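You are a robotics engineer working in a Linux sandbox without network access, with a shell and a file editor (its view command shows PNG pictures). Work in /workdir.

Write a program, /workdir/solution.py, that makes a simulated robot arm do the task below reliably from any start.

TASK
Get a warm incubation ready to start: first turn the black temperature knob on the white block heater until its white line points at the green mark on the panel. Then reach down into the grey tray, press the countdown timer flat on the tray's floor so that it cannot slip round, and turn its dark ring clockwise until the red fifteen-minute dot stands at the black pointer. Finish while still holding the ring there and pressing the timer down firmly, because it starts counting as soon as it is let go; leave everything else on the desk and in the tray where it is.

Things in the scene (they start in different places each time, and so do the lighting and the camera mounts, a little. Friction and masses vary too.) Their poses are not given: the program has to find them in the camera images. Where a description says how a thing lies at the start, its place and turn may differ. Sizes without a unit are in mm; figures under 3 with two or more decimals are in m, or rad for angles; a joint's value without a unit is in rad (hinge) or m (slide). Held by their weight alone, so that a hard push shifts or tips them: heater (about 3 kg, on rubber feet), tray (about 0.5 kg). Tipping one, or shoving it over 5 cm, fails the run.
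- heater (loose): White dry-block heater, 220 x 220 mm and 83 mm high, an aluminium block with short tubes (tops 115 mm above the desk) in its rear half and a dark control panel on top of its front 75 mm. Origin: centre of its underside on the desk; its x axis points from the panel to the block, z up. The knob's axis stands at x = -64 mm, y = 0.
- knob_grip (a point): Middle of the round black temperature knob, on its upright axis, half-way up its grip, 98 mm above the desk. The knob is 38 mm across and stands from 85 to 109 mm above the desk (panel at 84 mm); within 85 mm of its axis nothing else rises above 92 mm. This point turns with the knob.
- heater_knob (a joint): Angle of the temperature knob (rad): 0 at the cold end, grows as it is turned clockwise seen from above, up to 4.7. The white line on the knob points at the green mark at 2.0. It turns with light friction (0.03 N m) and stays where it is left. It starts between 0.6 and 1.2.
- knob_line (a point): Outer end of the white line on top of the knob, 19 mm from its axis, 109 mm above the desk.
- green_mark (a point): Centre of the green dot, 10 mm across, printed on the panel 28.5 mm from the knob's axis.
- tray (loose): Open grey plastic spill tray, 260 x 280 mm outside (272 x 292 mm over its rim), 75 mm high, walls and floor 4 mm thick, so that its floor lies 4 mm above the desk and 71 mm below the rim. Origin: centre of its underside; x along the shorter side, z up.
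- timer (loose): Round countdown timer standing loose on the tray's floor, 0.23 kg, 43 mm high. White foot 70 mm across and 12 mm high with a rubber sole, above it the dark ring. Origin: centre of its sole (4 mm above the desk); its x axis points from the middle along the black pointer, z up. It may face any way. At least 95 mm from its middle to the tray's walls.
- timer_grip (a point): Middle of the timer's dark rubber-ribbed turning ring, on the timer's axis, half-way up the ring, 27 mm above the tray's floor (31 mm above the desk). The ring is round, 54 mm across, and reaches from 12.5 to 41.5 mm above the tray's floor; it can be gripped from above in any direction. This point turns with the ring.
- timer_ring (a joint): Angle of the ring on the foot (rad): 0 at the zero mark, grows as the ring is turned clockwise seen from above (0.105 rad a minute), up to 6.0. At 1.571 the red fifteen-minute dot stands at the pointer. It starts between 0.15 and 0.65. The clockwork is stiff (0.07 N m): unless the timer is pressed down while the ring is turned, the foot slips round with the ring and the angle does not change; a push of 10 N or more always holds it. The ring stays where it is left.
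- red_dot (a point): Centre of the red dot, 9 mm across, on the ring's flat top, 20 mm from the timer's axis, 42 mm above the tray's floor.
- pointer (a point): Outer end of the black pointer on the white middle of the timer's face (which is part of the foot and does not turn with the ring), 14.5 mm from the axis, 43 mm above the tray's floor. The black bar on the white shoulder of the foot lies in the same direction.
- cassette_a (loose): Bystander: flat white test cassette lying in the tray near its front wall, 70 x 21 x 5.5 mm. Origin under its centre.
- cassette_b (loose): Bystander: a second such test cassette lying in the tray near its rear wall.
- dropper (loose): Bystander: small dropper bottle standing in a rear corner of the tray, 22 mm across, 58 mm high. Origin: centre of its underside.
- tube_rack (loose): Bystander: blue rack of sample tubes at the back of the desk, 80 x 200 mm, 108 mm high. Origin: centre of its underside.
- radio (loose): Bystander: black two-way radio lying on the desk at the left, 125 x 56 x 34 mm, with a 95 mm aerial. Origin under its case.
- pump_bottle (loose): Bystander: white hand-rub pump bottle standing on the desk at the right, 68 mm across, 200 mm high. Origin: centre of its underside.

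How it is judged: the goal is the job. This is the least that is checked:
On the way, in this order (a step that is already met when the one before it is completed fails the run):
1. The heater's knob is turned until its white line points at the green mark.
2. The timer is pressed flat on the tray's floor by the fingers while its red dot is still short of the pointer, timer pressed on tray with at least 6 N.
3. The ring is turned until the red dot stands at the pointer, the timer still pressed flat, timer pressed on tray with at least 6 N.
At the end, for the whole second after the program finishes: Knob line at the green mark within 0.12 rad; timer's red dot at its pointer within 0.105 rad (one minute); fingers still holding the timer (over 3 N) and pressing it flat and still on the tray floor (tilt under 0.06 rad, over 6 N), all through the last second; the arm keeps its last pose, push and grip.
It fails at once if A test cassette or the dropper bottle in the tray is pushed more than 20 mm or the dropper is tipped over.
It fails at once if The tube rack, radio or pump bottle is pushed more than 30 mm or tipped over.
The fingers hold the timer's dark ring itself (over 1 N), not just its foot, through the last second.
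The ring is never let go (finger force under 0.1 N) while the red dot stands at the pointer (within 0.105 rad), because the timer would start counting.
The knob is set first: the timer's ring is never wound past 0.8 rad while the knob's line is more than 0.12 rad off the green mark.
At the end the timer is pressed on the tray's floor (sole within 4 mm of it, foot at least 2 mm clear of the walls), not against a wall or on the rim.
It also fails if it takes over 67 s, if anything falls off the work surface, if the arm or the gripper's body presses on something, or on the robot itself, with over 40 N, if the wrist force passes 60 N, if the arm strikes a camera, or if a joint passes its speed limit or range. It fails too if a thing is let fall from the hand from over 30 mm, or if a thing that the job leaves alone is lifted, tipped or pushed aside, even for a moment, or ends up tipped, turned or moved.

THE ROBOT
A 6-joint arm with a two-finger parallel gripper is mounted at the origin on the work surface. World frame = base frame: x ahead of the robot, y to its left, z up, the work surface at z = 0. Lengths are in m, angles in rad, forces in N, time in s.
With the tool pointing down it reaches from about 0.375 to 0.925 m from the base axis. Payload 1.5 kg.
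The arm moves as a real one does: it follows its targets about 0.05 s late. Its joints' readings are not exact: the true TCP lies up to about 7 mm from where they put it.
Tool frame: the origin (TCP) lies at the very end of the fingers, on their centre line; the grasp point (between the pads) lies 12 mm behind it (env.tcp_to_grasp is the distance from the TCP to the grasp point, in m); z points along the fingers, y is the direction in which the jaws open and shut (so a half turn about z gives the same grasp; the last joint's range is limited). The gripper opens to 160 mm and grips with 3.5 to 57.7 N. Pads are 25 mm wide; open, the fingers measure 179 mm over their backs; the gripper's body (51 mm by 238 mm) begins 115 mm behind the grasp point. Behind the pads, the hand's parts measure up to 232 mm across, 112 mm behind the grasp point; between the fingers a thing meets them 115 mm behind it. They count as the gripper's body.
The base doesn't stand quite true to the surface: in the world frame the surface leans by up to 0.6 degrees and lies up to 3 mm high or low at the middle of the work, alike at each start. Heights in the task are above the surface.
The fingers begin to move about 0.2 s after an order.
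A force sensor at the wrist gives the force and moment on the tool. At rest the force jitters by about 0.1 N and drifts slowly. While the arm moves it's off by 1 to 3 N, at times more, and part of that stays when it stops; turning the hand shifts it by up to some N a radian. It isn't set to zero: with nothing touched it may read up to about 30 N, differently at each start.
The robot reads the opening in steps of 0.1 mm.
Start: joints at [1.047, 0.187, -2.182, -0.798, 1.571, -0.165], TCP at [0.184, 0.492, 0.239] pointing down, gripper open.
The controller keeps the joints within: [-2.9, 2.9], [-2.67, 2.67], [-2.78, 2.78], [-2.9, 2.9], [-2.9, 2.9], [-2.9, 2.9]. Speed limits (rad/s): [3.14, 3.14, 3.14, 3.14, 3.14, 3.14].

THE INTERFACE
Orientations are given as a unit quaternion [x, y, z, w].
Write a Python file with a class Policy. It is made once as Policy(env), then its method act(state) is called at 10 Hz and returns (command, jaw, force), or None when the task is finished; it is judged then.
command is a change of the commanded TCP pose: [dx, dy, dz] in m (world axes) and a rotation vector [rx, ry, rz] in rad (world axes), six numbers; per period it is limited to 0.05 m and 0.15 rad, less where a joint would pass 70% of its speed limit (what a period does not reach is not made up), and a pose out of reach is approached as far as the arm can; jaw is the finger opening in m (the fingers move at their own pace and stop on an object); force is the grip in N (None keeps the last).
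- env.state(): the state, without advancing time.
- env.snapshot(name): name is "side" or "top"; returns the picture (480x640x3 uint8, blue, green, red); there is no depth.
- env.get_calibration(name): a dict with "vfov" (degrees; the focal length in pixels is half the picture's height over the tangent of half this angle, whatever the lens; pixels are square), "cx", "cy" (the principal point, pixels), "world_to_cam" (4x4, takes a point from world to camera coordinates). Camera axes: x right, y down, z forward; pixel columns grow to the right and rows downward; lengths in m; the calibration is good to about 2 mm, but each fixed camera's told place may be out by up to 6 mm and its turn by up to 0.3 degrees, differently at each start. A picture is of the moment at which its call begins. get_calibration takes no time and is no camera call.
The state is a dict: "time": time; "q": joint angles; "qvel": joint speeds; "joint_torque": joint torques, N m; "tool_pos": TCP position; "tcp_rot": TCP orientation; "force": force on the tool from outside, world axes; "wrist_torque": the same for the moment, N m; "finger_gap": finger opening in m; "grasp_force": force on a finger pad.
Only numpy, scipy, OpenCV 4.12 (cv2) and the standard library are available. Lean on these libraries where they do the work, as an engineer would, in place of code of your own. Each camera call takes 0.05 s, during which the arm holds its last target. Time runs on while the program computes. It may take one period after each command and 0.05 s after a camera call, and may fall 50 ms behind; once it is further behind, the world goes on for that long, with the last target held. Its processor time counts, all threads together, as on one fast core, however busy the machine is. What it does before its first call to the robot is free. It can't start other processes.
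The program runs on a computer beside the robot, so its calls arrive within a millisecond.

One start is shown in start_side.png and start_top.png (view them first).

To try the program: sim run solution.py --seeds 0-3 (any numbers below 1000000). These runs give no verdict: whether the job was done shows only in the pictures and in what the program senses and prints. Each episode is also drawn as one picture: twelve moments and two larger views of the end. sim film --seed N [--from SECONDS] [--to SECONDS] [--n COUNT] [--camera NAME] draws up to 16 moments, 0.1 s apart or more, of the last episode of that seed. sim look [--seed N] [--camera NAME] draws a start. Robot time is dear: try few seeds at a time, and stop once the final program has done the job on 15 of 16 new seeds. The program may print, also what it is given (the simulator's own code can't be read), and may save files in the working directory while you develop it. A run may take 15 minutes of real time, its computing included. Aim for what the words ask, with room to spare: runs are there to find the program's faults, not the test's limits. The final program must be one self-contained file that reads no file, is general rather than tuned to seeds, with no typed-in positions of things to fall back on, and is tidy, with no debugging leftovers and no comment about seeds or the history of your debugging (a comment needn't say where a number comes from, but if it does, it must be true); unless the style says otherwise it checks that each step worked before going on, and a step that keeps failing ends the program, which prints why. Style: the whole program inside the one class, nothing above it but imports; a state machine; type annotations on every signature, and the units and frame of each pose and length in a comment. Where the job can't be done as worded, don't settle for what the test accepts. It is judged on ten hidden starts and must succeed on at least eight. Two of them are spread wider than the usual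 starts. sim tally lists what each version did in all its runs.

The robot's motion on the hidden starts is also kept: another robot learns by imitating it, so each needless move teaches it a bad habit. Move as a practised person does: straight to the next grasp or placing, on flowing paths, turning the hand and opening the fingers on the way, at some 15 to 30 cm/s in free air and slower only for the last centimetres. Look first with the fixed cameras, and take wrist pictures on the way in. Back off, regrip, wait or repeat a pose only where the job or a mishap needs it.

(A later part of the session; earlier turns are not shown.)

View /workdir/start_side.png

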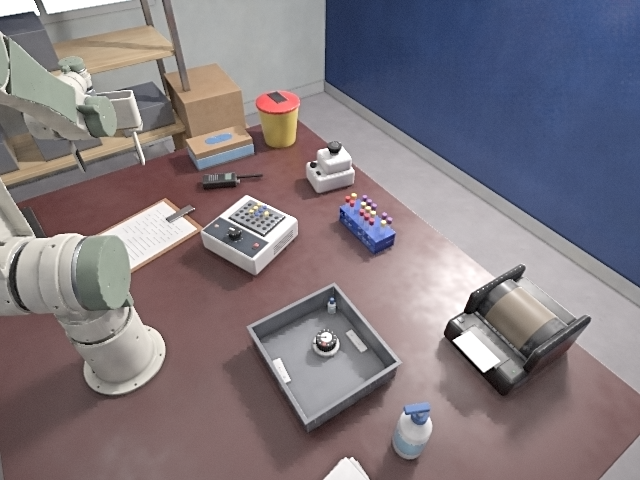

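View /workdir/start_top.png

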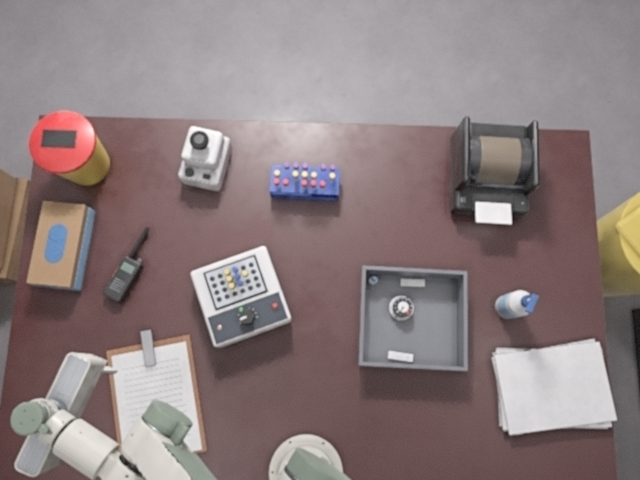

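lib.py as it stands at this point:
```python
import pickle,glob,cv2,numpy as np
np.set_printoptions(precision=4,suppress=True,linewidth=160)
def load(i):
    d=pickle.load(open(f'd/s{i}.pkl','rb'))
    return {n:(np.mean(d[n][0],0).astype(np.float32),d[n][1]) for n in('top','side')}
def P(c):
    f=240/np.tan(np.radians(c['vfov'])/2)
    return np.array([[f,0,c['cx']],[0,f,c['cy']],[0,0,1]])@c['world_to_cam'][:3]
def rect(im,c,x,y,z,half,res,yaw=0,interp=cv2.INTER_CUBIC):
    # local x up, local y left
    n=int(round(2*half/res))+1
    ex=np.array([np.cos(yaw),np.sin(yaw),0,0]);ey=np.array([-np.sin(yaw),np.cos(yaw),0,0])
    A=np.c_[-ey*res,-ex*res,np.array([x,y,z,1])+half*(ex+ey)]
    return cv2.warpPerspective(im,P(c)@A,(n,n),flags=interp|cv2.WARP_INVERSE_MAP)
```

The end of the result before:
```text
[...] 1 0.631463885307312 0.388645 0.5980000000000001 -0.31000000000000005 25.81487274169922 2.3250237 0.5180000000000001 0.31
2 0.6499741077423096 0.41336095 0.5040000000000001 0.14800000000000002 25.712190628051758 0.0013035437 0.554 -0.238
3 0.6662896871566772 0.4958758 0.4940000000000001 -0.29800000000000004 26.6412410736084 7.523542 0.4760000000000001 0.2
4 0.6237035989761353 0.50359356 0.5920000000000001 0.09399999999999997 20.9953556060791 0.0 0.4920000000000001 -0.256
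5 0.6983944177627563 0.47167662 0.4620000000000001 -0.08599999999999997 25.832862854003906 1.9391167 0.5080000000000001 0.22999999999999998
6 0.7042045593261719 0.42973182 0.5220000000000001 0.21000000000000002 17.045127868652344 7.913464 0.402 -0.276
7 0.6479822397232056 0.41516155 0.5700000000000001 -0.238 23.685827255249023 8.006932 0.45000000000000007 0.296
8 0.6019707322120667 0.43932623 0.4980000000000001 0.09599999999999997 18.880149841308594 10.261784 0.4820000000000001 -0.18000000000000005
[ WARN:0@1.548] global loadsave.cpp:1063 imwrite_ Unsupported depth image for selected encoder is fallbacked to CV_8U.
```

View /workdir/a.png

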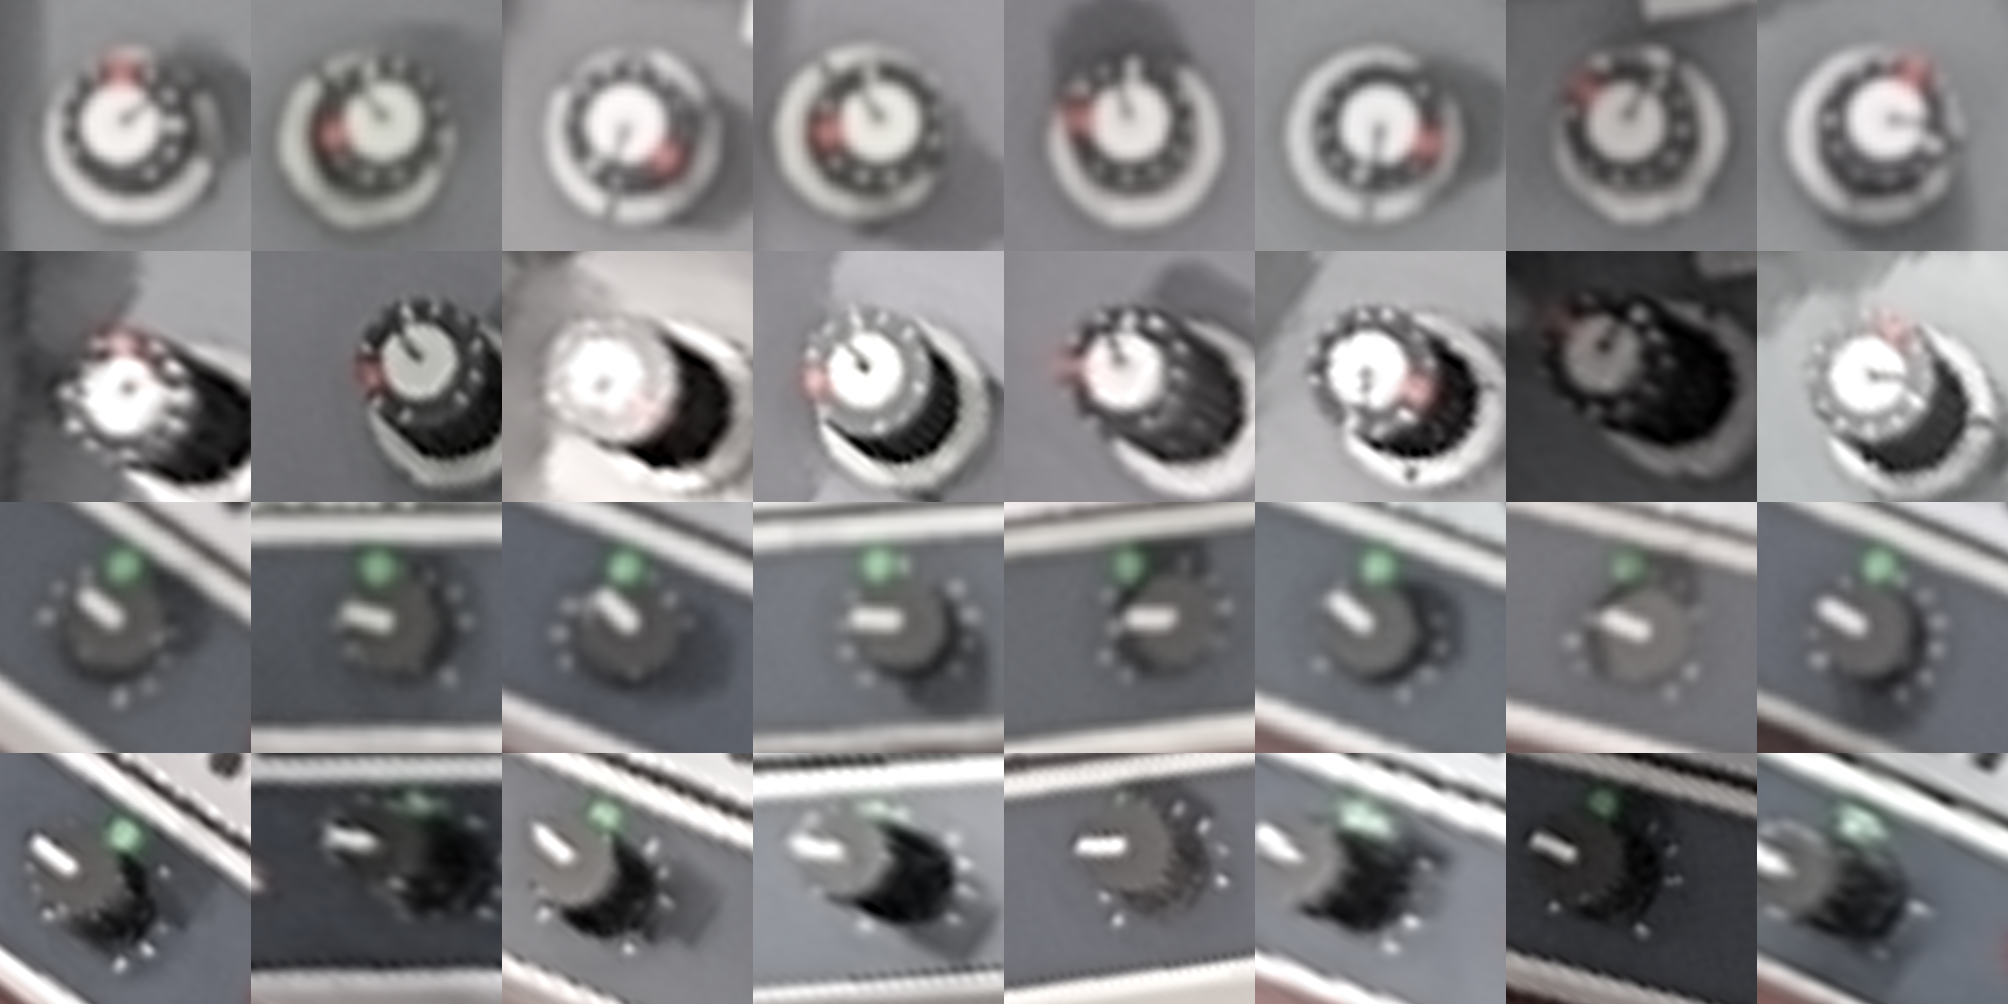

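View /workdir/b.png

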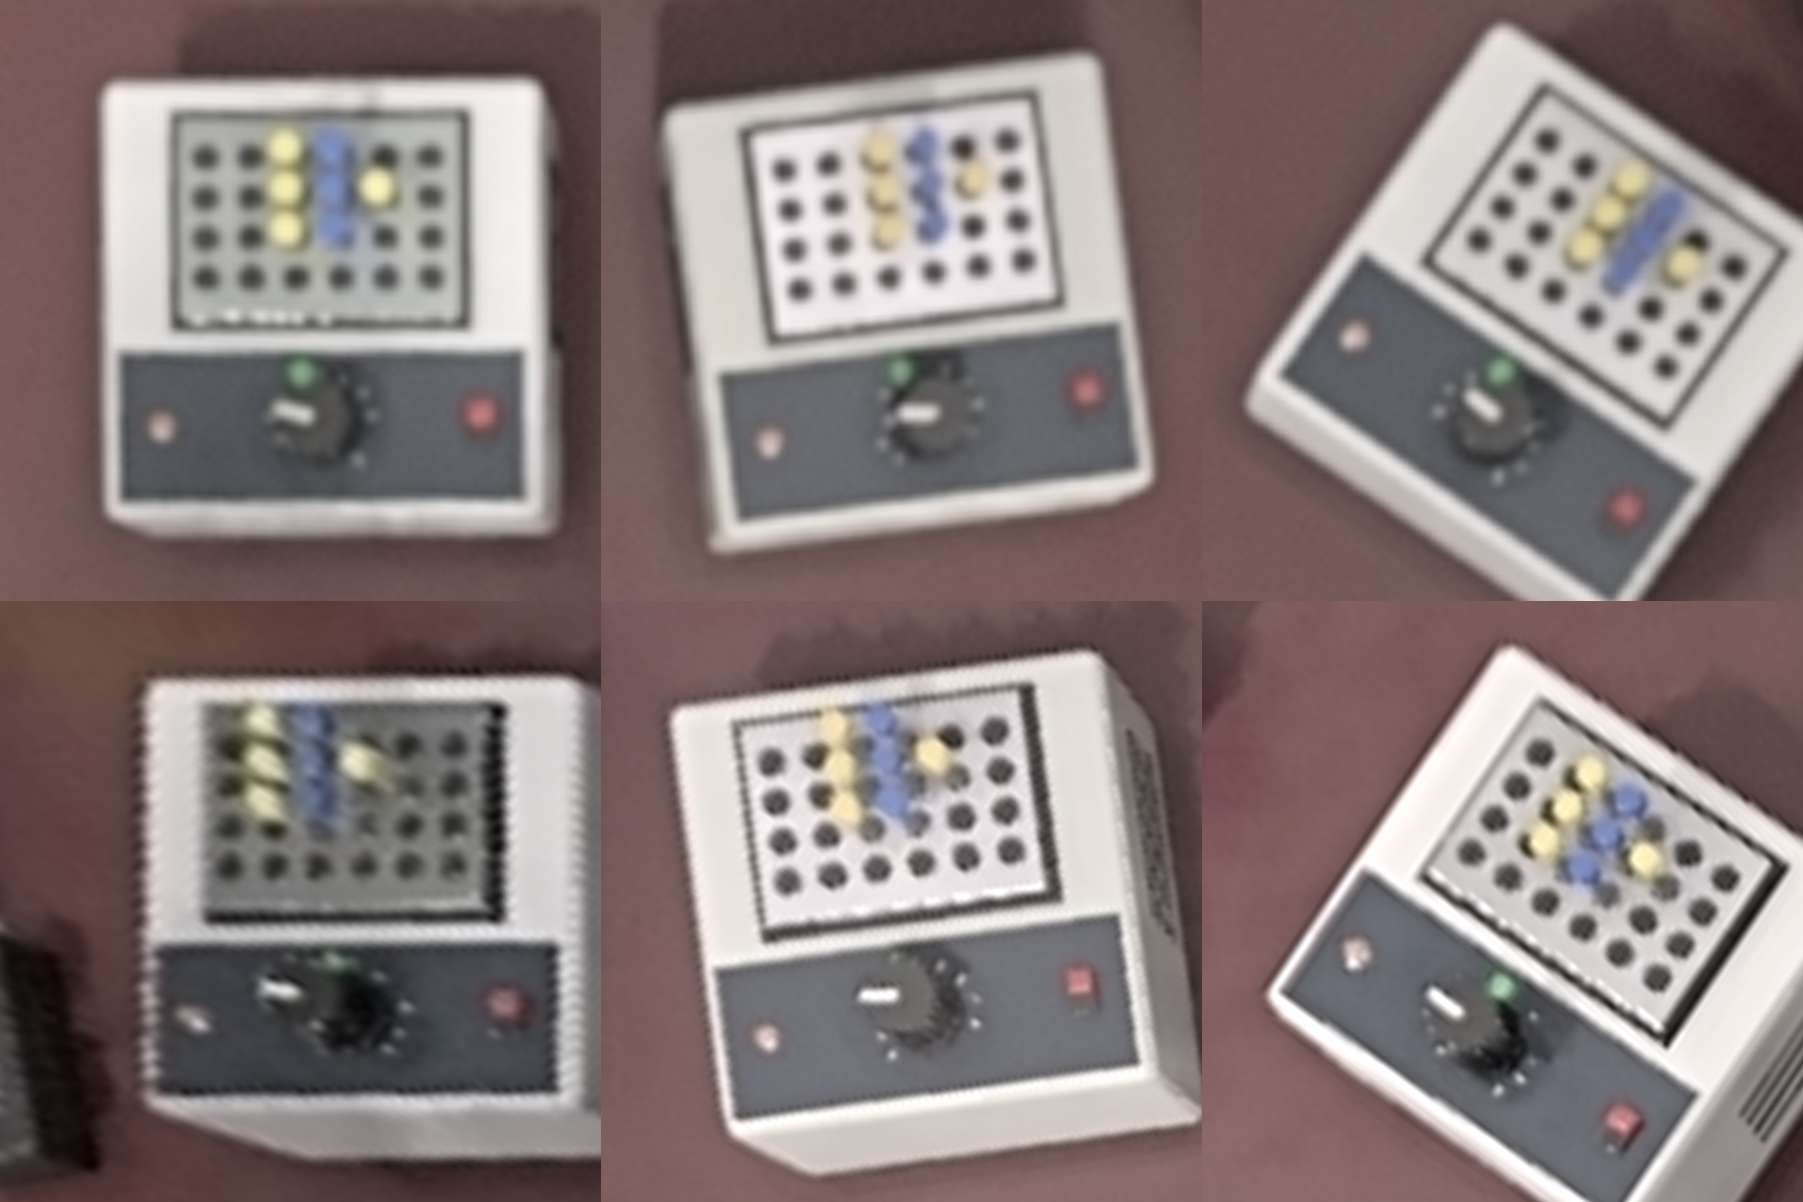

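```bash
cd /workdir; cat > fit.py <<'E'
from lib import *
from scipy.optimize import least_squares
import time
SS=3
class Patch:
    def __init__(s,im,c,ctr,rad):
        s.P=P(c); a=np.linspace(0,6.28,16)
        uv=s.P@np.array([ctr[0]+rad*np.cos(a),ctr[1]+rad*np.sin(a),0*a+ctr[2],0*a+1]);uv=uv[:2]/uv[2]
        lo=np.floor(uv.min(1)).astype(int)-2;hi=np.ceil(uv.max(1)).astype(int)+3
        s.im=im[lo[1]:hi[1],lo[0]:hi[0]]
        u,v=np.meshgrid(lo[0]+(np.arange((hi[0]-lo[0])*SS)-1)/SS,lo[1]+(np.arange((hi[1]-lo[1])*SS)-1)/SS)
        s.uv=np.array([u,v,u*0+1]); s.gray=s.im@np.array([.114,.587,.299])
    def plane(s,z):
        H=np.linalg.inv(np.c_[s.P[:,:2],s.P[:,2]*z+s.P[:,3]]); w=np.tensordot(H,s.uv,1)
        return ((w[0]+1j*w[1])/w[2]*1000).astype(np.complex64)
def soft(d): return np.clip(.5+d,0,1)
def disc(w,r): return soft(r-abs(w))
def bar(w,a,b,wd): return (soft(w.real-a)-soft(w.real-b))*(soft(w.imag+wd/2)-soft(w.imag-wd/2))
def blur(m,sg): return cv2.GaussianBlur(m.astype(np.float32),(13,13),sg*SS)[1::SS,1::SS]
G0=dict(rf=15.5,t0=21,t1=25,tw=1.6,z0=17,z1=25.5,zw=2.5,p0=0,pw=2.2,hub=2.,sg_top=.85,sg_side=.5,sh=0.3,zf=46.6)
def timer_res(pa,n,p,g,mask,full=False):
    c=p[0]+1j*p[1]; w=(pa.w-c)*np.exp(-1j*p[2]); wf=(pa.w+(pa.w1-pa.w)*(g['zf']-46)-c)*np.exp(-1j*p[3])
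    k=np.round(np.angle(w)/(np.pi/6)); wk=w*np.exp(-1j*k*np.pi/6)
    marks=np.where(k==-3,bar(wk,g['z0'],g['z1'],g['zw']),bar(wk,g['t0'],g['t1'],g['tw'])*(k!=0))
    face=disc(wf,g['rf']); ptr=np.maximum(bar(wf,g['p0'],14.5,g['pw']),disc(wf,g['hub']))
    L=[face,marks*(1-face),disc(w-20,4.5)*(1-face),ptr,disc(w,27)]
    sg=g['sg_'+n]; B=[blur(m,sg) for m in L]
    if n=='side': B=[b+g['sh']*(b-cv2.GaussianBlur(b,(0,0),1.)) for b in B]
    o=1-B[4]; u=(pa.w[1::SS,1::SS]-c)/27
    A=np.stack(B+[o,o*u.real,o*u.imag],-1)
    co=np.linalg.lstsq(A[mask],pa.gray[mask],rcond=None)[0]
    if full: return A@co,co
    return (A[mask]@co-pa.gray[mask])/pa.gray[mask].std()*10
def init(i):
    d=load(i); x,y=pickle.load(open('d/coarse.p','rb'))[i][:2]; out={}
    r=np.hypot(*np.mgrid[-22:23,-22:23]); tm=cv2.GaussianBlur((r<15.5).astype(np.float32),(0,0),2)
    for n in d:
        R=rect(*d[n],x,y,.046,.05,.001); m=cv2.matchTemplate(R.min(2),tm,cv2.TM_CCOEFF_NORMED); _,v,_,(u,w)=cv2.minMaxLoc(m)
        cx,cy=x+.028-w*.001,y+.028-u*.001
        pa=Patch(*d[n],(cx,cy,.046),.028); pa.w=pa.plane(.046);pa.w1=pa.plane(.047); u=pa.w[1::SS,1::SS]-(cx+1j*cy)*1000
        mask=abs(u)<25
        red=np.clip(pa.im[...,2]-pa.im[...,1]-5,0,None)**2*(abs(u)<27); a=np.angle((red*u).sum())
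        best=min([least_squares(lambda p:timer_res(pa,n,p,G0,mask),[cx*1e3,cy*1e3,a,a-k],x_scale=[1,1,.05,.05],diff_step=None,jac=lambda p:jac(lambda p:timer_res(pa,n,p,G0,mask),p,[.1,.1,.01,.01])) for k in(1.0,1.3)],key=lambda r:r.cost)
        out[n]=(pa,mask,best.x)
    return out
def jac(f,p,h):
    r=f(p);return np.array([(f(p+np.eye(len(p))[i]*h[i])-r)/h[i] for i in range(len(p))]).T
if __name__=='__main__':
    D=[init(i) for i in range(9)]; g=dict(G0); ks=list(g)
    for it in range(3):
        f=lambda v:np.concatenate([timer_res(o[n][0],n,o[n][2],dict(zip(ks,v)),o[n][1]) for o in D for n in o]+[(v-np.array(list(G0.values())))*1.])
        r=least_squares(f,np.array([g[k] for k in ks],float),jac=lambda v:jac(f,v,[.03]*len(ks)),max_nfev=10); g=dict(zip(ks,r.x)); print(r.cost,{k:round(float(v),2) for k,v in g.items()})
        for o in D:
            for n in o:
                pa,mask,p=o[n]; ff=lambda p:timer_res(pa,n,p,g,mask)
                o[n]=(pa,mask,least_squares(ff,p,jac=lambda p:jac(ff,p,[.1,.1,.01,.01]),x_scale=[1,1,.05,.05]).x)
    V=[]
    for o in D:
        t,s=o['top'][2],o['side'][2]; print(t,s-t,t[2]-t[3],s[2]-s[3],[round(timer_res(o[n][0],n,o[n][2],g,o[n][1]).std(),2) for n in o])
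        col=[]
        for n in o:
            pa,mask,p=o[n]; m,co=timer_res(pa,n,p,g,mask,True)
            col+=[cv2.resize(x,(210,210),interpolation=0) for x in(pa.gray,m*mask)]
        V.append(np.vstack(col))
    cv2.imwrite('a.png',np.hstack(V).clip(0,255).astype(np.uint8))
E
python3 fit.py
```

View /workdir/a.png

```text
8419.422415722298 {'rf': 15.44, 't0': 21.62, 't1': 24.52, 'tw': 1.74, 'z0': 17.09, 'z1': 25.34, 'zw': 2.29, 'p0': -0.0, 'pw': 2.12, 'hub': 1.24, 'sg_top': 0.85, 'sg_side': 0.51, 'sh': 0.34, 'zf': 46.54}
8382.753311422033 {'rf': 15.44, 't0': 21.67, 't1': 24.53, 'tw': 1.8, 'z0': 17.09, 'z1': 25.35, 'zw': 2.32, 'p0': -0.01, 'pw': 2.05, 'hub': 1.2, 'sg_top': 0.85, 'sg_side': 0.5, 'sh': 0.33, 'zf': 46.51}
8378.92687624071 {'rf': 15.44, 't0': 21.67, 't1': 24.52, 'tw': 1.8, 'z0': 17.09, 'z1': 25.35, 'zw': 2.32, 'p0': -0.01, 'pw': 2.03, 'hub': 1.19, 'sg_top': 0.85, 'sg_side': 0.5, 'sh': 0.33, 'zf': 46.5}
[526.4873 221.8546  -0.0086  -0.8899] [-8.3907 -1.3221  0.0096  0.0514] 0.8812998198706056 0.8394145090478093 [np.float64(1.77), np.float64(2.9)]
[ 599.6004 -312.7238    1.8367    0.5958] [  4.2538 -14.7118   0.0006   0.031 ] 1.2408953964556448 1.2105021884934692 [np.float64(1.61), np.float64(2.55)]
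[504.7086 148.6199  -2.2644  -3.4208] [-0.9836  7.6279 -0.0284  0.0112] 1.1564459163352585 1.1168290552738873 [np.float64(1.77), np.float64(3.21)]
[ 495.2972 -298.6468    1.7684    0.5259] [0.9781 5.5769 0.0092 0.045 ] 1.2424963752956648 1.206712870914083 [np.float64(1.55), np.float64(2.83)]
[593.4183  93.6691   1.5221   0.3209] [ 0.5216  2.14   -0.0247  0.0451] 1.2012247713115247 1.1314329149335567 [np.float64(1.56), np.float64(2.3)]
[462.1738 -85.5649  -1.9432  -3.2176] [ 2.0132  4.1224  0.0072 -0.0657] 1.2744490135311717 1.3473856853162913 [np.float64(1.47), np.float64(2.64)]
[523.1641 212.0367   0.8949  -0.4448] [ 7.4763  9.1877 -0.044   0.0192] 1.339761421823661 1.2764977059573805 [np.float64(1.42), np.float64(2.31)]
[ 572.5929 -239.6129   -0.5008   -1.7072] [-1.8842  7.2156 -0.0083 -0.0119] 1.206410623445346 1.2100736231119424 [np.float64(1.54), np.float64(2.7)]
[499.4213  96.8419   0.7716  -0.4123] [-2.7388 -5.2983  0.0154  0.124 ] 1.183893571697295 1.0753717450399116 [np.float64(1.63), np.float64(2.76)]
```

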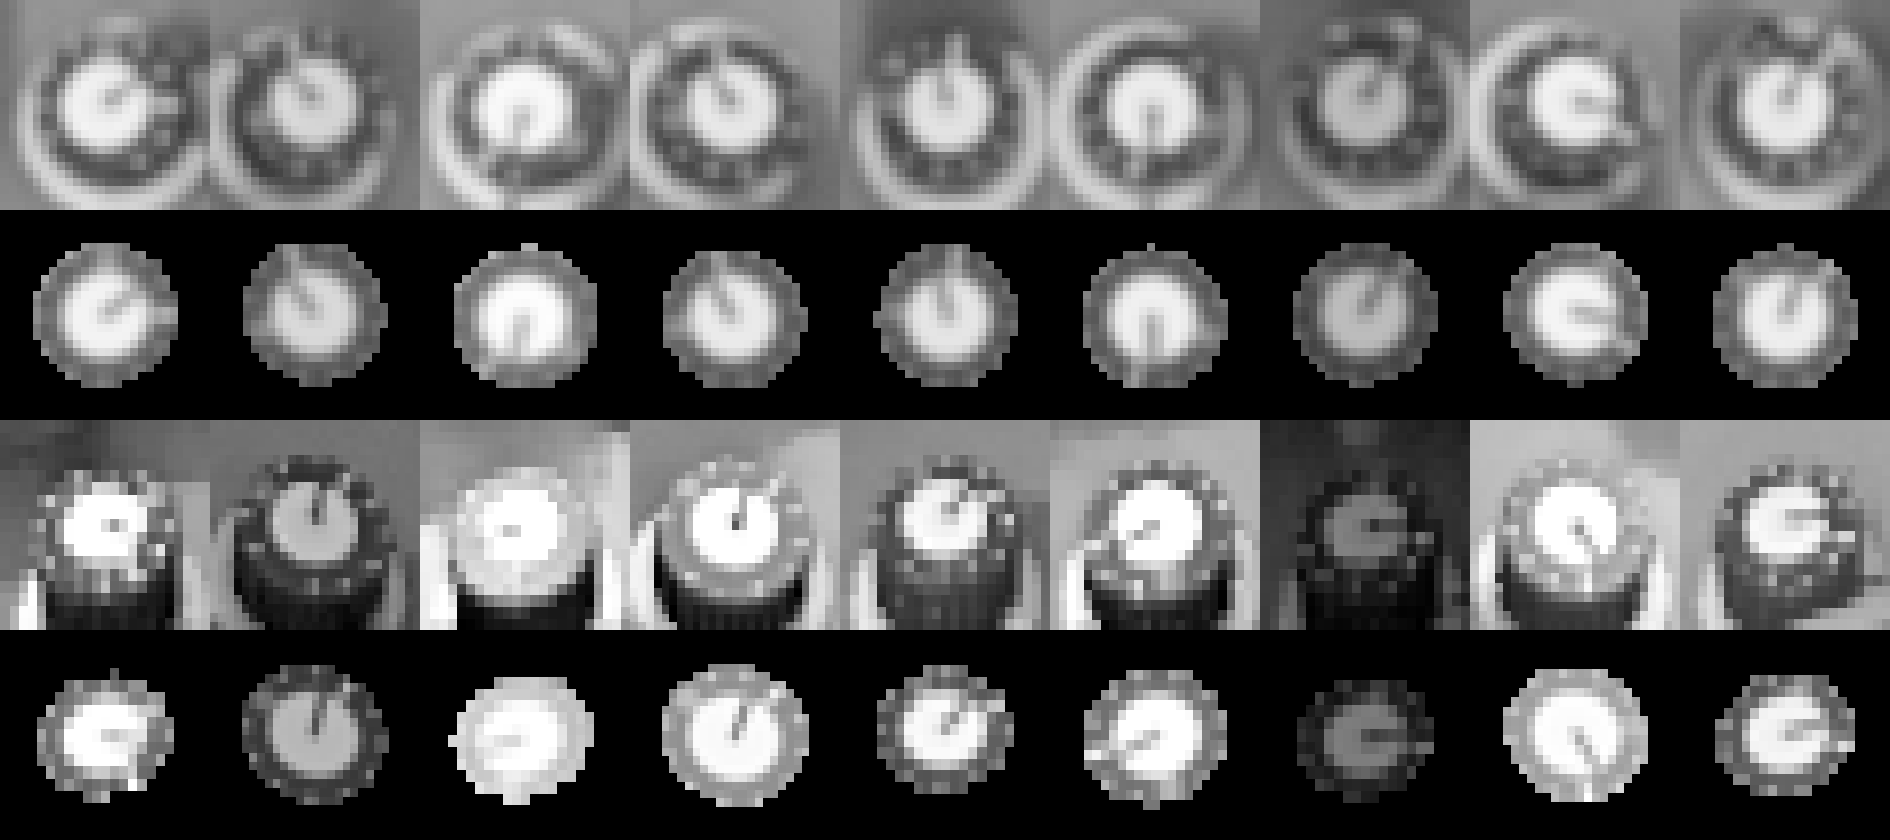

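```bash
cd /workdir; cat > fit2.py <<'E'
from fit import *
import fit
G1=dict(rf=15.44,t0=21.6,t1=24.5,tw=1.8,z0=17,z1=25.4,zw=2.3,p0=0,pw=2.,hub=1.8,sg_top=.85,sg_side=.5,sh=0.3,zf=46.5,zp=47,zh=47.5,zb=16,b1=34,bw=3,rs=35,rr=27,gam=1.,zt=46)
def res(pa,n,p,g,mask,full=False,pb=None):
    c=p[0]+1j*p[1]; at=lambda z:pa.w+(pa.w1-pa.w)*np.float32(z-46)-np.complex64(c)
    e=np.complex64(np.exp(-1j*p[3]))
    w=at(g['zt'])*np.exp(-1j*p[2])
    k=np.round(np.angle(w)/(np.pi/6)); wk=w*np.exp(-1j*k*np.pi/6)
    marks=np.where(k==-3,bar(wk,g['z0'],g['z1'],g['zw']),bar(wk,g['t0'],g['t1'],g['tw'])*(k!=0))
    face=disc(at(g['zf']),g['rf']); hub=disc(at(g['zh']),g['hub']); ptr=bar(at(g['zp'])*e,g['p0'],14.5,g['pw'])*(1-hub)
    top=disc(at(45.5),g['rr']); a=at(45.5);b=at(16); t=np.clip((-a*np.conj(b-a)).real/abs(b-a)**2,0,1); body=disc(a+t*(b-a),g['rr'])
    sh=disc(at(g['zb']),g['rs'])*(1-body); br=bar(at(g['zb'])*(e if pb is None else np.exp(-1j*pb)),20,g['b1'],g['bw'])*(1-body)
    L=[face,marks*(1-face),disc(w-20,4.5)*(1-face),ptr,hub,top,br,body-top,sh,1-body-sh]
    sg=g['sg_'+n]; B=[blur(m,sg) for m in L]
    if n=='side': B=[b+g['sh']*(b-cv2.GaussianBlur(b,(0,0),1.)) for b in B]
    an=np.angle(at(16)[1::SS,1::SS]); F=[f(k*an) for k in range(1,5) for f in(np.cos,np.sin)]
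    A=np.stack(B+[B[7]*f for f in F[:2]]+[B[8]*f for f in F]+[B[9]*f for f in F[:4]],-1)
    y=(pa.gray/255)**g['gam']
    Am=A[mask];co=np.linalg.solve(Am.T@Am+1e-3*np.eye(A.shape[-1]),Am.T@y[mask])
    m=np.clip(A@co,1e-4,1)**(1/g['gam'])*255
    if full: return m,co
    return (m-pa.gray)[mask]/pa.gray[mask].std()*10
def prep(i):
    d=load(i);o=init(i)
    for n in o:
        p=o[n][2]; pa=Patch(*d[n],(p[0]/1e3,p[1]/1e3,.03),.047); pa.w=pa.plane(.046);pa.w1=pa.plane(.047)
        c=p[0]+1j*p[1]
        o[n]=(pa,((abs(pa.w-c)<25)|(abs(pa.plane(.016)-c)<34))[1::SS,1::SS],p)
    return o
if __name__=='__main__':
    D=[prep(i) for i in range(9)]; g=dict(G1); ks=list(g)
    for it in range(3):
        for o in D:
            for n in o:
                pa,mask,p=o[n]; ff=lambda p:res(pa,n,p,g,mask)
                o[n]=(pa,mask,least_squares(ff,p,jac=lambda p:jac(ff,p,[.1,.1,.01,.01]),x_scale=[1,1,.05,.05],loss='soft_l1',f_scale=2).x)
        if it==2:break
        f=lambda v:np.concatenate([res(o[n][0],n,o[n][2],dict(zip(ks,v)),o[n][1]) for o in D for n in o]+[(v-np.array(list(G1.values())))*1.])
        r=least_squares(f,np.array([g[k] for k in ks],float),jac=lambda v:jac(f,v,[.03]*len(ks)),max_nfev=10,loss='soft_l1',f_scale=2); g=dict(zip(ks,r.x)); print(r.cost,{k:round(float(v),2) for k,v in g.items()})
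    V=[]
    for o in D:
        t,s=o['top'][2],o['side'][2]; print(t,s-t,[round(res(o[n][0],n,o[n][2],g,o[n][1]).std(),2) for n in o])
        col=[]
        for n in o:
            pa,mask,p=o[n]; m,co=res(pa,n,p,g,mask,True)
            ff=lambda q:res(pa,n,q[:4],g,mask,pb=q[4]); r=least_squares(ff,np.r_[p,p[3]],jac=lambda p:jac(ff,p,[.1,.1,.01,.01,.01]),x_scale=[1,1,.05,.05,.05],loss='soft_l1',f_scale=2)
            print('    ',n,r.x[3:],np.sqrt(np.diag(np.linalg.pinv(r.jac.T@r.jac)))[2:]*r.fun.std(),co[:7])
            col+=[cv2.resize(x,(220,220),interpolation=0) for x in(pa.gray,m*mask)]
        V.append(np.vstack(col))
    cv2.imwrite('a.png',np.hstack(V).clip(0,255).astype(np.uint8))
E
time python3 fit2.py
```

View /workdir/a.png

```text
9146.33156499378 {'rf': 15.26, 't0': 22.5, 't1': 23.91, 'tw': 1.8, 'z0': 17.38, 'z1': 24.98, 'zw': 1.36, 'p0': -0.35, 'pw': 2.3, 'hub': 1.49, 'sg_top': 0.89, 'sg_side': 0.55, 'sh': 0.41, 'zf': 45.78, 'zp': 46.76, 'zh': 47.51, 'zb': 16.15, 'b1': 35.2, 'bw': 5.06, 'rs': 33.57, 'rr': 26.46, 'gam': 1.74, 'zt': 45.3}
8769.618218462932 {'rf': 15.25, 't0': 22.37, 't1': 23.92, 'tw': 1.7, 'z0': 17.3, 'z1': 24.98, 'zw': 1.36, 'p0': 0.02, 'pw': 2.06, 'hub': 1.19, 'sg_top': 0.88, 'sg_side': 0.54, 'sh': 0.4, 'zf': 45.63, 'zp': 46.69, 'zh': 47.45, 'zb': 16.14, 'b1': 35.25, 'bw': 4.92, 'rs': 33.41, 'rr': 26.38, 'gam': 1.76, 'zt': 45.14}
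[526.6784 221.9805  -0.0079  -0.912 ] [-8.066  -0.5895 -0.0104 -0.1074] [np.float64(1.48), np.float64(2.15)]
     top [-0.912 -0.912] [0.0048 0.0211 0.0131] [ 0.7679  2.0344  0.275  -1.1673 -1.287   0.1489 -0.2227]
     side [-0.9751 -1.0448] [0.0105 0.0936 0.0286] [ 0.7757  2.6693  0.3854 -0.9112 -0.2566  0.2333 -0.3441]
[ 599.8263 -312.927     1.8308    0.6506] [  4.7498 -14.0634   0.0039  -0.0214] [np.float64(1.43), np.float64(2.22)]
     top [0.6506 0.6506] [0.0055 0.0234 0.0083] [ 0.6362  1.6754  0.2653 -0.8934 -1.7356  0.1131 -0.4874]
     side [0.629  0.6293] [0.0058 0.0197 0.    ] [ 0.481   1.0738  0.1545 -0.7177 -0.9651  0.0818  0.    ]
[504.8027 148.6545  -2.2688  -3.4232] [-1.3331  7.3734 -0.0617 -0.0156] [np.float64(1.81), np.float64(1.74)]
     top [-3.4031 -3.423 ] [0.0093 0.0299 0.0084] [ 0.7829  1.5989  0.2549 -1.0869 -1.2249  0.1966 -0.6853]
     side [-3.4388 -3.4388] [0.0304 0.0981 0.0304] [ 0.3413  0.5574  0.1681 -0.6074 -0.5021  0.6575 -0.3678]
[ 495.3628 -298.8026    1.7684    0.5713] [ 1.2654  6.1759  0.0088 -0.0166] [np.float64(1.47), np.float64(1.84)]
     top [0.5713 0.5713] [0.0061 0.0213 0.0094] [ 0.7182  1.6704  0.2596 -1.1187 -1.8966  0.1357 -0.5045]
     side [0.5547 0.5547] [0.0072 0.0244 0.    ] [ 0.5852  1.242   0.2274 -0.8141 -2.12    0.3824  0.    ]
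[593.7434  93.7958   1.5182   0.3251] [ 1.0917  3.0939 -0.0346 -0.0529] [np.float64(1.41), np.float64(2.01)]
     top [0.3251 0.3251] [0.0054 0.0207 0.0435] [ 0.7101  1.7957  0.2148 -1.0825 -1.085   0.1087 -0.3841]
     side [0.2722 0.2722] [0.01   0.0349 0.    ] [ 0.7562  1.907   0.1966 -1.3593 -0.9088  0.1663  0.    ]
[462.2083 -85.645   -1.9437  -3.2333] [2.3033 4.6945 0.0114 0.0077] [np.float64(1.53), np.float64(2.17)]
     top [-3.2335 -3.2318] [0.0063 0.0159 0.0073] [ 0.7673  1.5485  0.2488 -1.1163 -1.561   0.1208 -0.5634]
     side [-3.2256 -3.2256] [0.0085 0.0479 0.0151] [ 0.7389  2.0729  0.3106 -0.9799 -0.797   0.2632 -0.6649]
[523.2876 212.073    0.8941  -0.5346] [ 7.7646  9.8526 -0.0229  0.0165] [np.float64(1.88), np.float64(2.05)]
     top [-0.4423 -0.5518] [0.0082 0.0262 0.0127] [ 0.5024  1.1455  0.1634 -0.8398 -0.8132  0.0769 -0.3358]
     side [-0.5472 -0.5135] [ 0.0064 45.9353  0.0358] [ 0.2505  0.7628  0.0767 -0.5865 -0.2392  0.0169 -0.1467]
[ 572.6408 -239.8153   -0.4938   -1.7393] [-1.9714  7.888  -0.0037  0.0273] [np.float64(1.45), np.float64(1.74)]
     top [-1.7197 -1.7484] [0.0062 0.0214 0.0148] [ 0.7747  1.8558  0.2792 -1.154  -1.5357  0.1419 -0.3661]
     side [-1.712 -1.712] [0.0083 0.0258 0.0086] [ 0.5169  1.2929  0.1622 -0.8743 -0.1882  0.4622 -0.4356]
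[499.6408  96.8032   0.7665  -0.4298] [-2.7962 -4.67    0.021   0.1098] [np.float64(1.87), np.float64(4.41)]
     top [-0.4298 -0.4298] [0.0078 0.0256 0.0229] [ 0.7358  1.7187  0.2592 -1.1333 -1.5398  0.1405 -0.3536]
     side [-0.436 -0.226] [0.0182 0.0531 0.0366] [ 0.7246  2.1884  0.2477 -1.2547 -0.4052  0.1721  0.0914]

real	1m33.151s
user	1m36.186s
sys	0m1.562s
```

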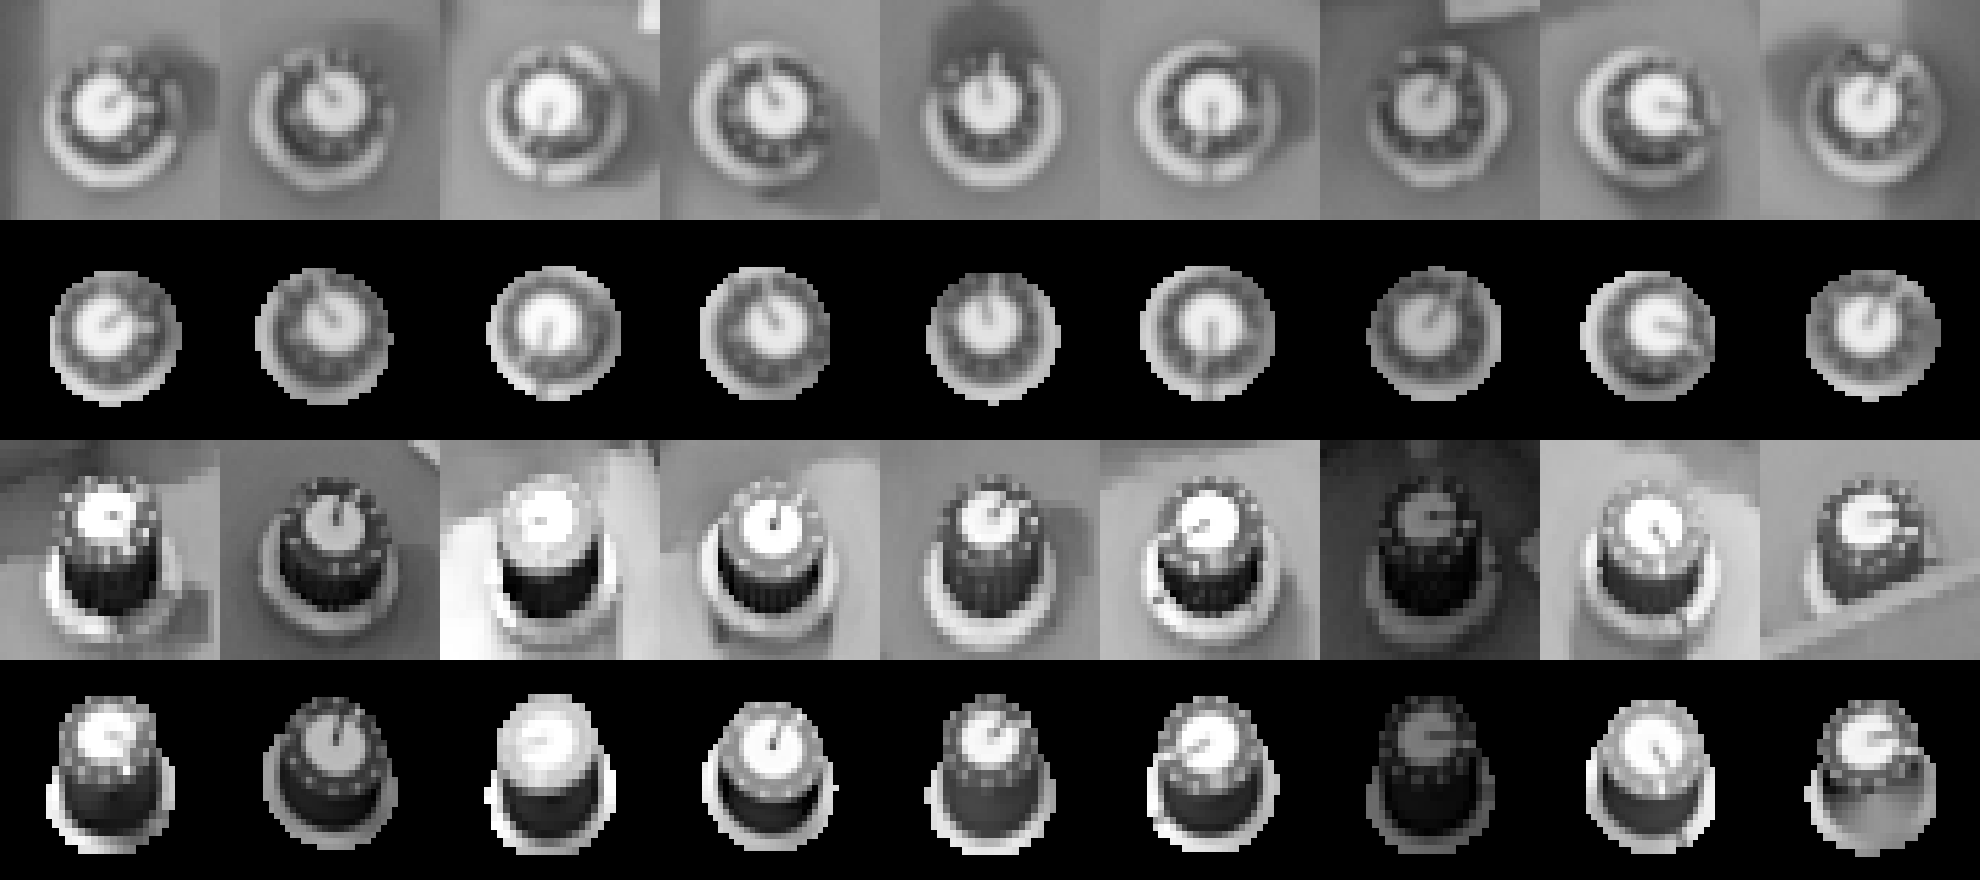

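```bash
cd /workdir; cat > fit3.py <<'E'
from fit import *
H0=dict(front=-41.,rear=34.,half=101.,l0=2.,lw=4.5,sg_top=.88,sg_side=.54,sh=.4,zl=109.,gr=28.5)
def solve(pa,n,g,L,mask,extra):
    sg=g['sg_'+n]; B=[blur(m,sg) for m in L]
    if n=='side': B=[b+g['sh']*(b-cv2.GaussianBlur(b,(0,0),1.)) for b in B]
    A=np.stack(extra(B),-1)[mask]; y=(pa.gray[mask]/255)**2
    co=np.linalg.solve(A.T@A+1e-4*np.eye(A.shape[1]),A.T@y)
    return (np.clip(A@co,1e-4,1)**.5*255-pa.gray[mask])/pa.gray[mask].std()*10
def panel(pa,n,p,g,mask):
    w=(pa.w-np.complex64(p[0]+1j*p[1]))*np.complex64(np.exp(-1j*p[2])); u=w[1::SS,1::SS]/100
    return solve(pa,n,g,[bar(w,g['front'],g['rear'],2*g['half'])],mask,lambda B:[B[0],1-B[0],(1-B[0])*u.real,(1-B[0])*u.imag])
def knob(pa,n,c,p,g,mask):
    at=lambda z:pa.w+(pa.w1-pa.w)*np.float32(z-84)-np.complex64(c)
    a=at(109);b=at(85); t=np.clip((-a*np.conj(b-a)).real/abs(b-a)**2,0,1); body=disc(a+t*(b-a),19)
    return solve(pa,n,g,[bar(at(g['zl'])*np.exp(-1j*p[0]),g['l0'],19,g['lw']),disc(at(84)*np.exp(-1j*p[1])-g['gr'],5)*(1-body),disc(a,19),body],mask,lambda B:B+[B[0]*0+1])
def ls(f,p,h): return least_squares(f,p,jac=lambda p:jac(f,p,h),x_scale=h,loss='soft_l1',f_scale=2)
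def pmask(pa,p):
    w=(pa.w[1::SS,1::SS]-p[0]-1j*p[1])*np.exp(-1j*p[2]); d=np.maximum(abs(w.real+3.5)-37.5,abs(w.imag)-101)
    return (abs(d)<5)&(abs(w.imag)>45)
D=[]
yaw0=[-.55,0,-.25,.03,.1,-.25,-.25,-.5,.35]
for i in range(9):
    d=load(i);gx,gy=pickle.load(open('d/coarse.p','rb'))[i][2:];o={}
    for n in d:
        if n=='top': c=(gx+1j*gy)*1e3-28.5*np.exp(1j*(yaw0[i]+.35)); p=np.array([c.real,c.imag,yaw0[i]])
        else:
            T=rect(*d['top'],p[0]/1e3,p[1]/1e3,.084,.11,.001,p[2]).mean(2)[70:158]; R=rect(*d[n],p[0]/1e3,p[1]/1e3,.084,.14,.001,p[2]).mean(2)[70:218]
            _,v,_,(u,w)=cv2.minMaxLoc(cv2.matchTemplate(R,T,cv2.TM_CCOEFF_NORMED)); s=((30-w)+1j*(30-u))*np.exp(1j*p[2]); p=p+[s.real,s.imag,0]; print(v,s)
        pa=Patch(*d[n],(p[0]/1e3,p[1]/1e3,.084),.12);pa.w=pa.plane(.084)
        for k in range(3):
            m=pmask(pa,p); p=ls(lambda p:panel(pa,n,p,H0,m),p,[.1,.1,.002]).x
        pk=Patch(*d[n],(p[0]/1e3,p[1]/1e3,.096),.045);pk.w=pk.plane(.084);pk.w1=pk.plane(.085);c=p[0]+1j*p[1]
        mk=((abs(pk.plane(.109)-c)<20)|(abs(pk.w-c-27*np.exp(1j*(p[2]+.35)))<6))[1::SS,1::SS]
        q=min([ls(lambda q:knob(pk,n,c,q,H0,mk),[p[2]+a,p[2]+.35],[.01,.01]) for a in(1.25,1.65)],key=lambda r:r.cost).x
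        o[n]=[pa,m,p,pk,mk,q]
    D.append(o)
g=dict(H0);ks=list(g)
for it in range(3):
    def f(v):
        g=dict(zip(ks,v))
        return np.concatenate([np.r_[panel(e[0],n,e[2],g,e[1]),knob(e[3],n,e[2][0]+1j*e[2][1],e[5],g,e[4])] for o in D for n,e in o.items()]+[v-np.array(list(H0.values()))])
    r=least_squares(f,np.array([g[k] for k in ks]),jac=lambda v:jac(f,v,[.03]*len(ks)),max_nfev=6,loss='soft_l1',f_scale=2); g=dict(zip(ks,r.x)); print(r.cost,{k:round(float(v),2) for k,v in g.items()})
    for o in D:
        for n,e in o.items():
            ff=lambda v:np.r_[panel(e[0],n,v[:3],g,e[1]),knob(e[3],n,v[0]+1j*v[1],v[3:],g,e[4])]
            v=ls(ff,np.r_[e[2],e[5]],[.1,.1,.002,.01,.01]).x; e[2]=v[:3];e[5]=v[3:]
for o in D:
    t,s=o['top'],o['side']; print(t[2],s[2]-t[2],t[5]-t[2][2],s[5]-s[2][2])
V=[rect(*load(i)['top'],*(o['top'][2][:2]/1e3),.084,.12,.0003,o['top'][2][2]) for i,o in enumerate(D)]
V=np.mean(V,0); cv2.drawMarker(V,(400,400),(0,0,255)); cv2.imwrite('a.png',V.clip(0,255).astype(np.uint8))
E
time python3 fit3.py
```

View /workdir/a.png

```text
0.8689836263656616 (-8.33856580069352-1.5710889177587797j)
0.902544379234314 (4.106319936737847-17.97604340718917j)
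0.682473361492157 (-9.561211530541264-28.71555735256143j)
0.7339107990264893 (1.0705557707800328-0.9240726928383771j)
0.8770782351493835 (3.103827116839345-0.6051918941730446j)
0.8335450887680054 (-0.12546907968628074+5.3837029552198254j)
0.864829421043396 (4.234410130055509+8.18961359592034j)
0.8496630787849426 (-3.0838706022439584+5.611572160154005j)
0.8715260028839111 (-1.9596781996278232-3.762932547083917j)
25951.968580165485 {'front': -41.56, 'rear': 34.73, 'half': 101.79, 'l0': 1.33, 'lw': 5.97, 'sg_top': 0.83, 'sg_side': 0.42, 'sh': 0.1, 'zl': 108.94, 'gr': 26.34}
22108.071390562298 {'front': -41.6, 'rear': 35.09, 'half': 102.04, 'l0': 1.16, 'lw': 5.78, 'sg_top': 0.88, 'sg_side': 0.4, 'sh': 0.15, 'zl': 108.66, 'gr': 26.29}
21719.999351479364 {'front': -41.53, 'rear': 35.24, 'half': 102.1, 'l0': 1.17, 'lw': 5.7, 'sg_top': 0.9, 'sg_side': 0.4, 'sh': 0.14, 'zl': 108.51, 'gr': 26.37}
[ 565.5872 -270.3446   -0.5995] [-7.1123 -0.6499  0.005 ] [1.6754 0.4038] [1.7025 0.4267]
[492.8821 299.1935   0.0059] [  4.3059 -16.7093  -0.0004] [1.473  0.3967] [1.4997 0.5074]
[ 446.153  -166.9205   -0.4148] [-27.2591 -66.1566   0.1846] [0.3028 0.0679] [2.3665 0.2353]
[451.9792 187.79     0.0731] [ 0.0734  0.9527 -0.0015] [1.5149 0.3935] [1.4239 0.462 ]
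[ 469.4022 -269.2303    0.129 ] [2.6572 0.9665 0.0089] [1.639  0.4424] [1.5739 0.2309]
[481.1357 229.5043  -0.3575] [0.249  6.2599 0.0072] [1.4119 0.4263] [1.4486 0.4509]
[ 375.4161 -278.5102   -0.2586] [ 3.9478  9.5273 -0.0022] [1.6421 0.4345] [1.5643 0.4429]
[422.6771 297.1104  -0.3941] [-2.596   7.411  -0.0006] [1.5507 0.4093] [1.6352 0.3454]
[ 461.1516 -197.0276    0.3053] [-2.4438 -3.1141  0.0016] [1.8592 6.6775] [1.7256 0.35  ]

real	1m29.282s
user	1m28.178s
sys	0m5.094s
```

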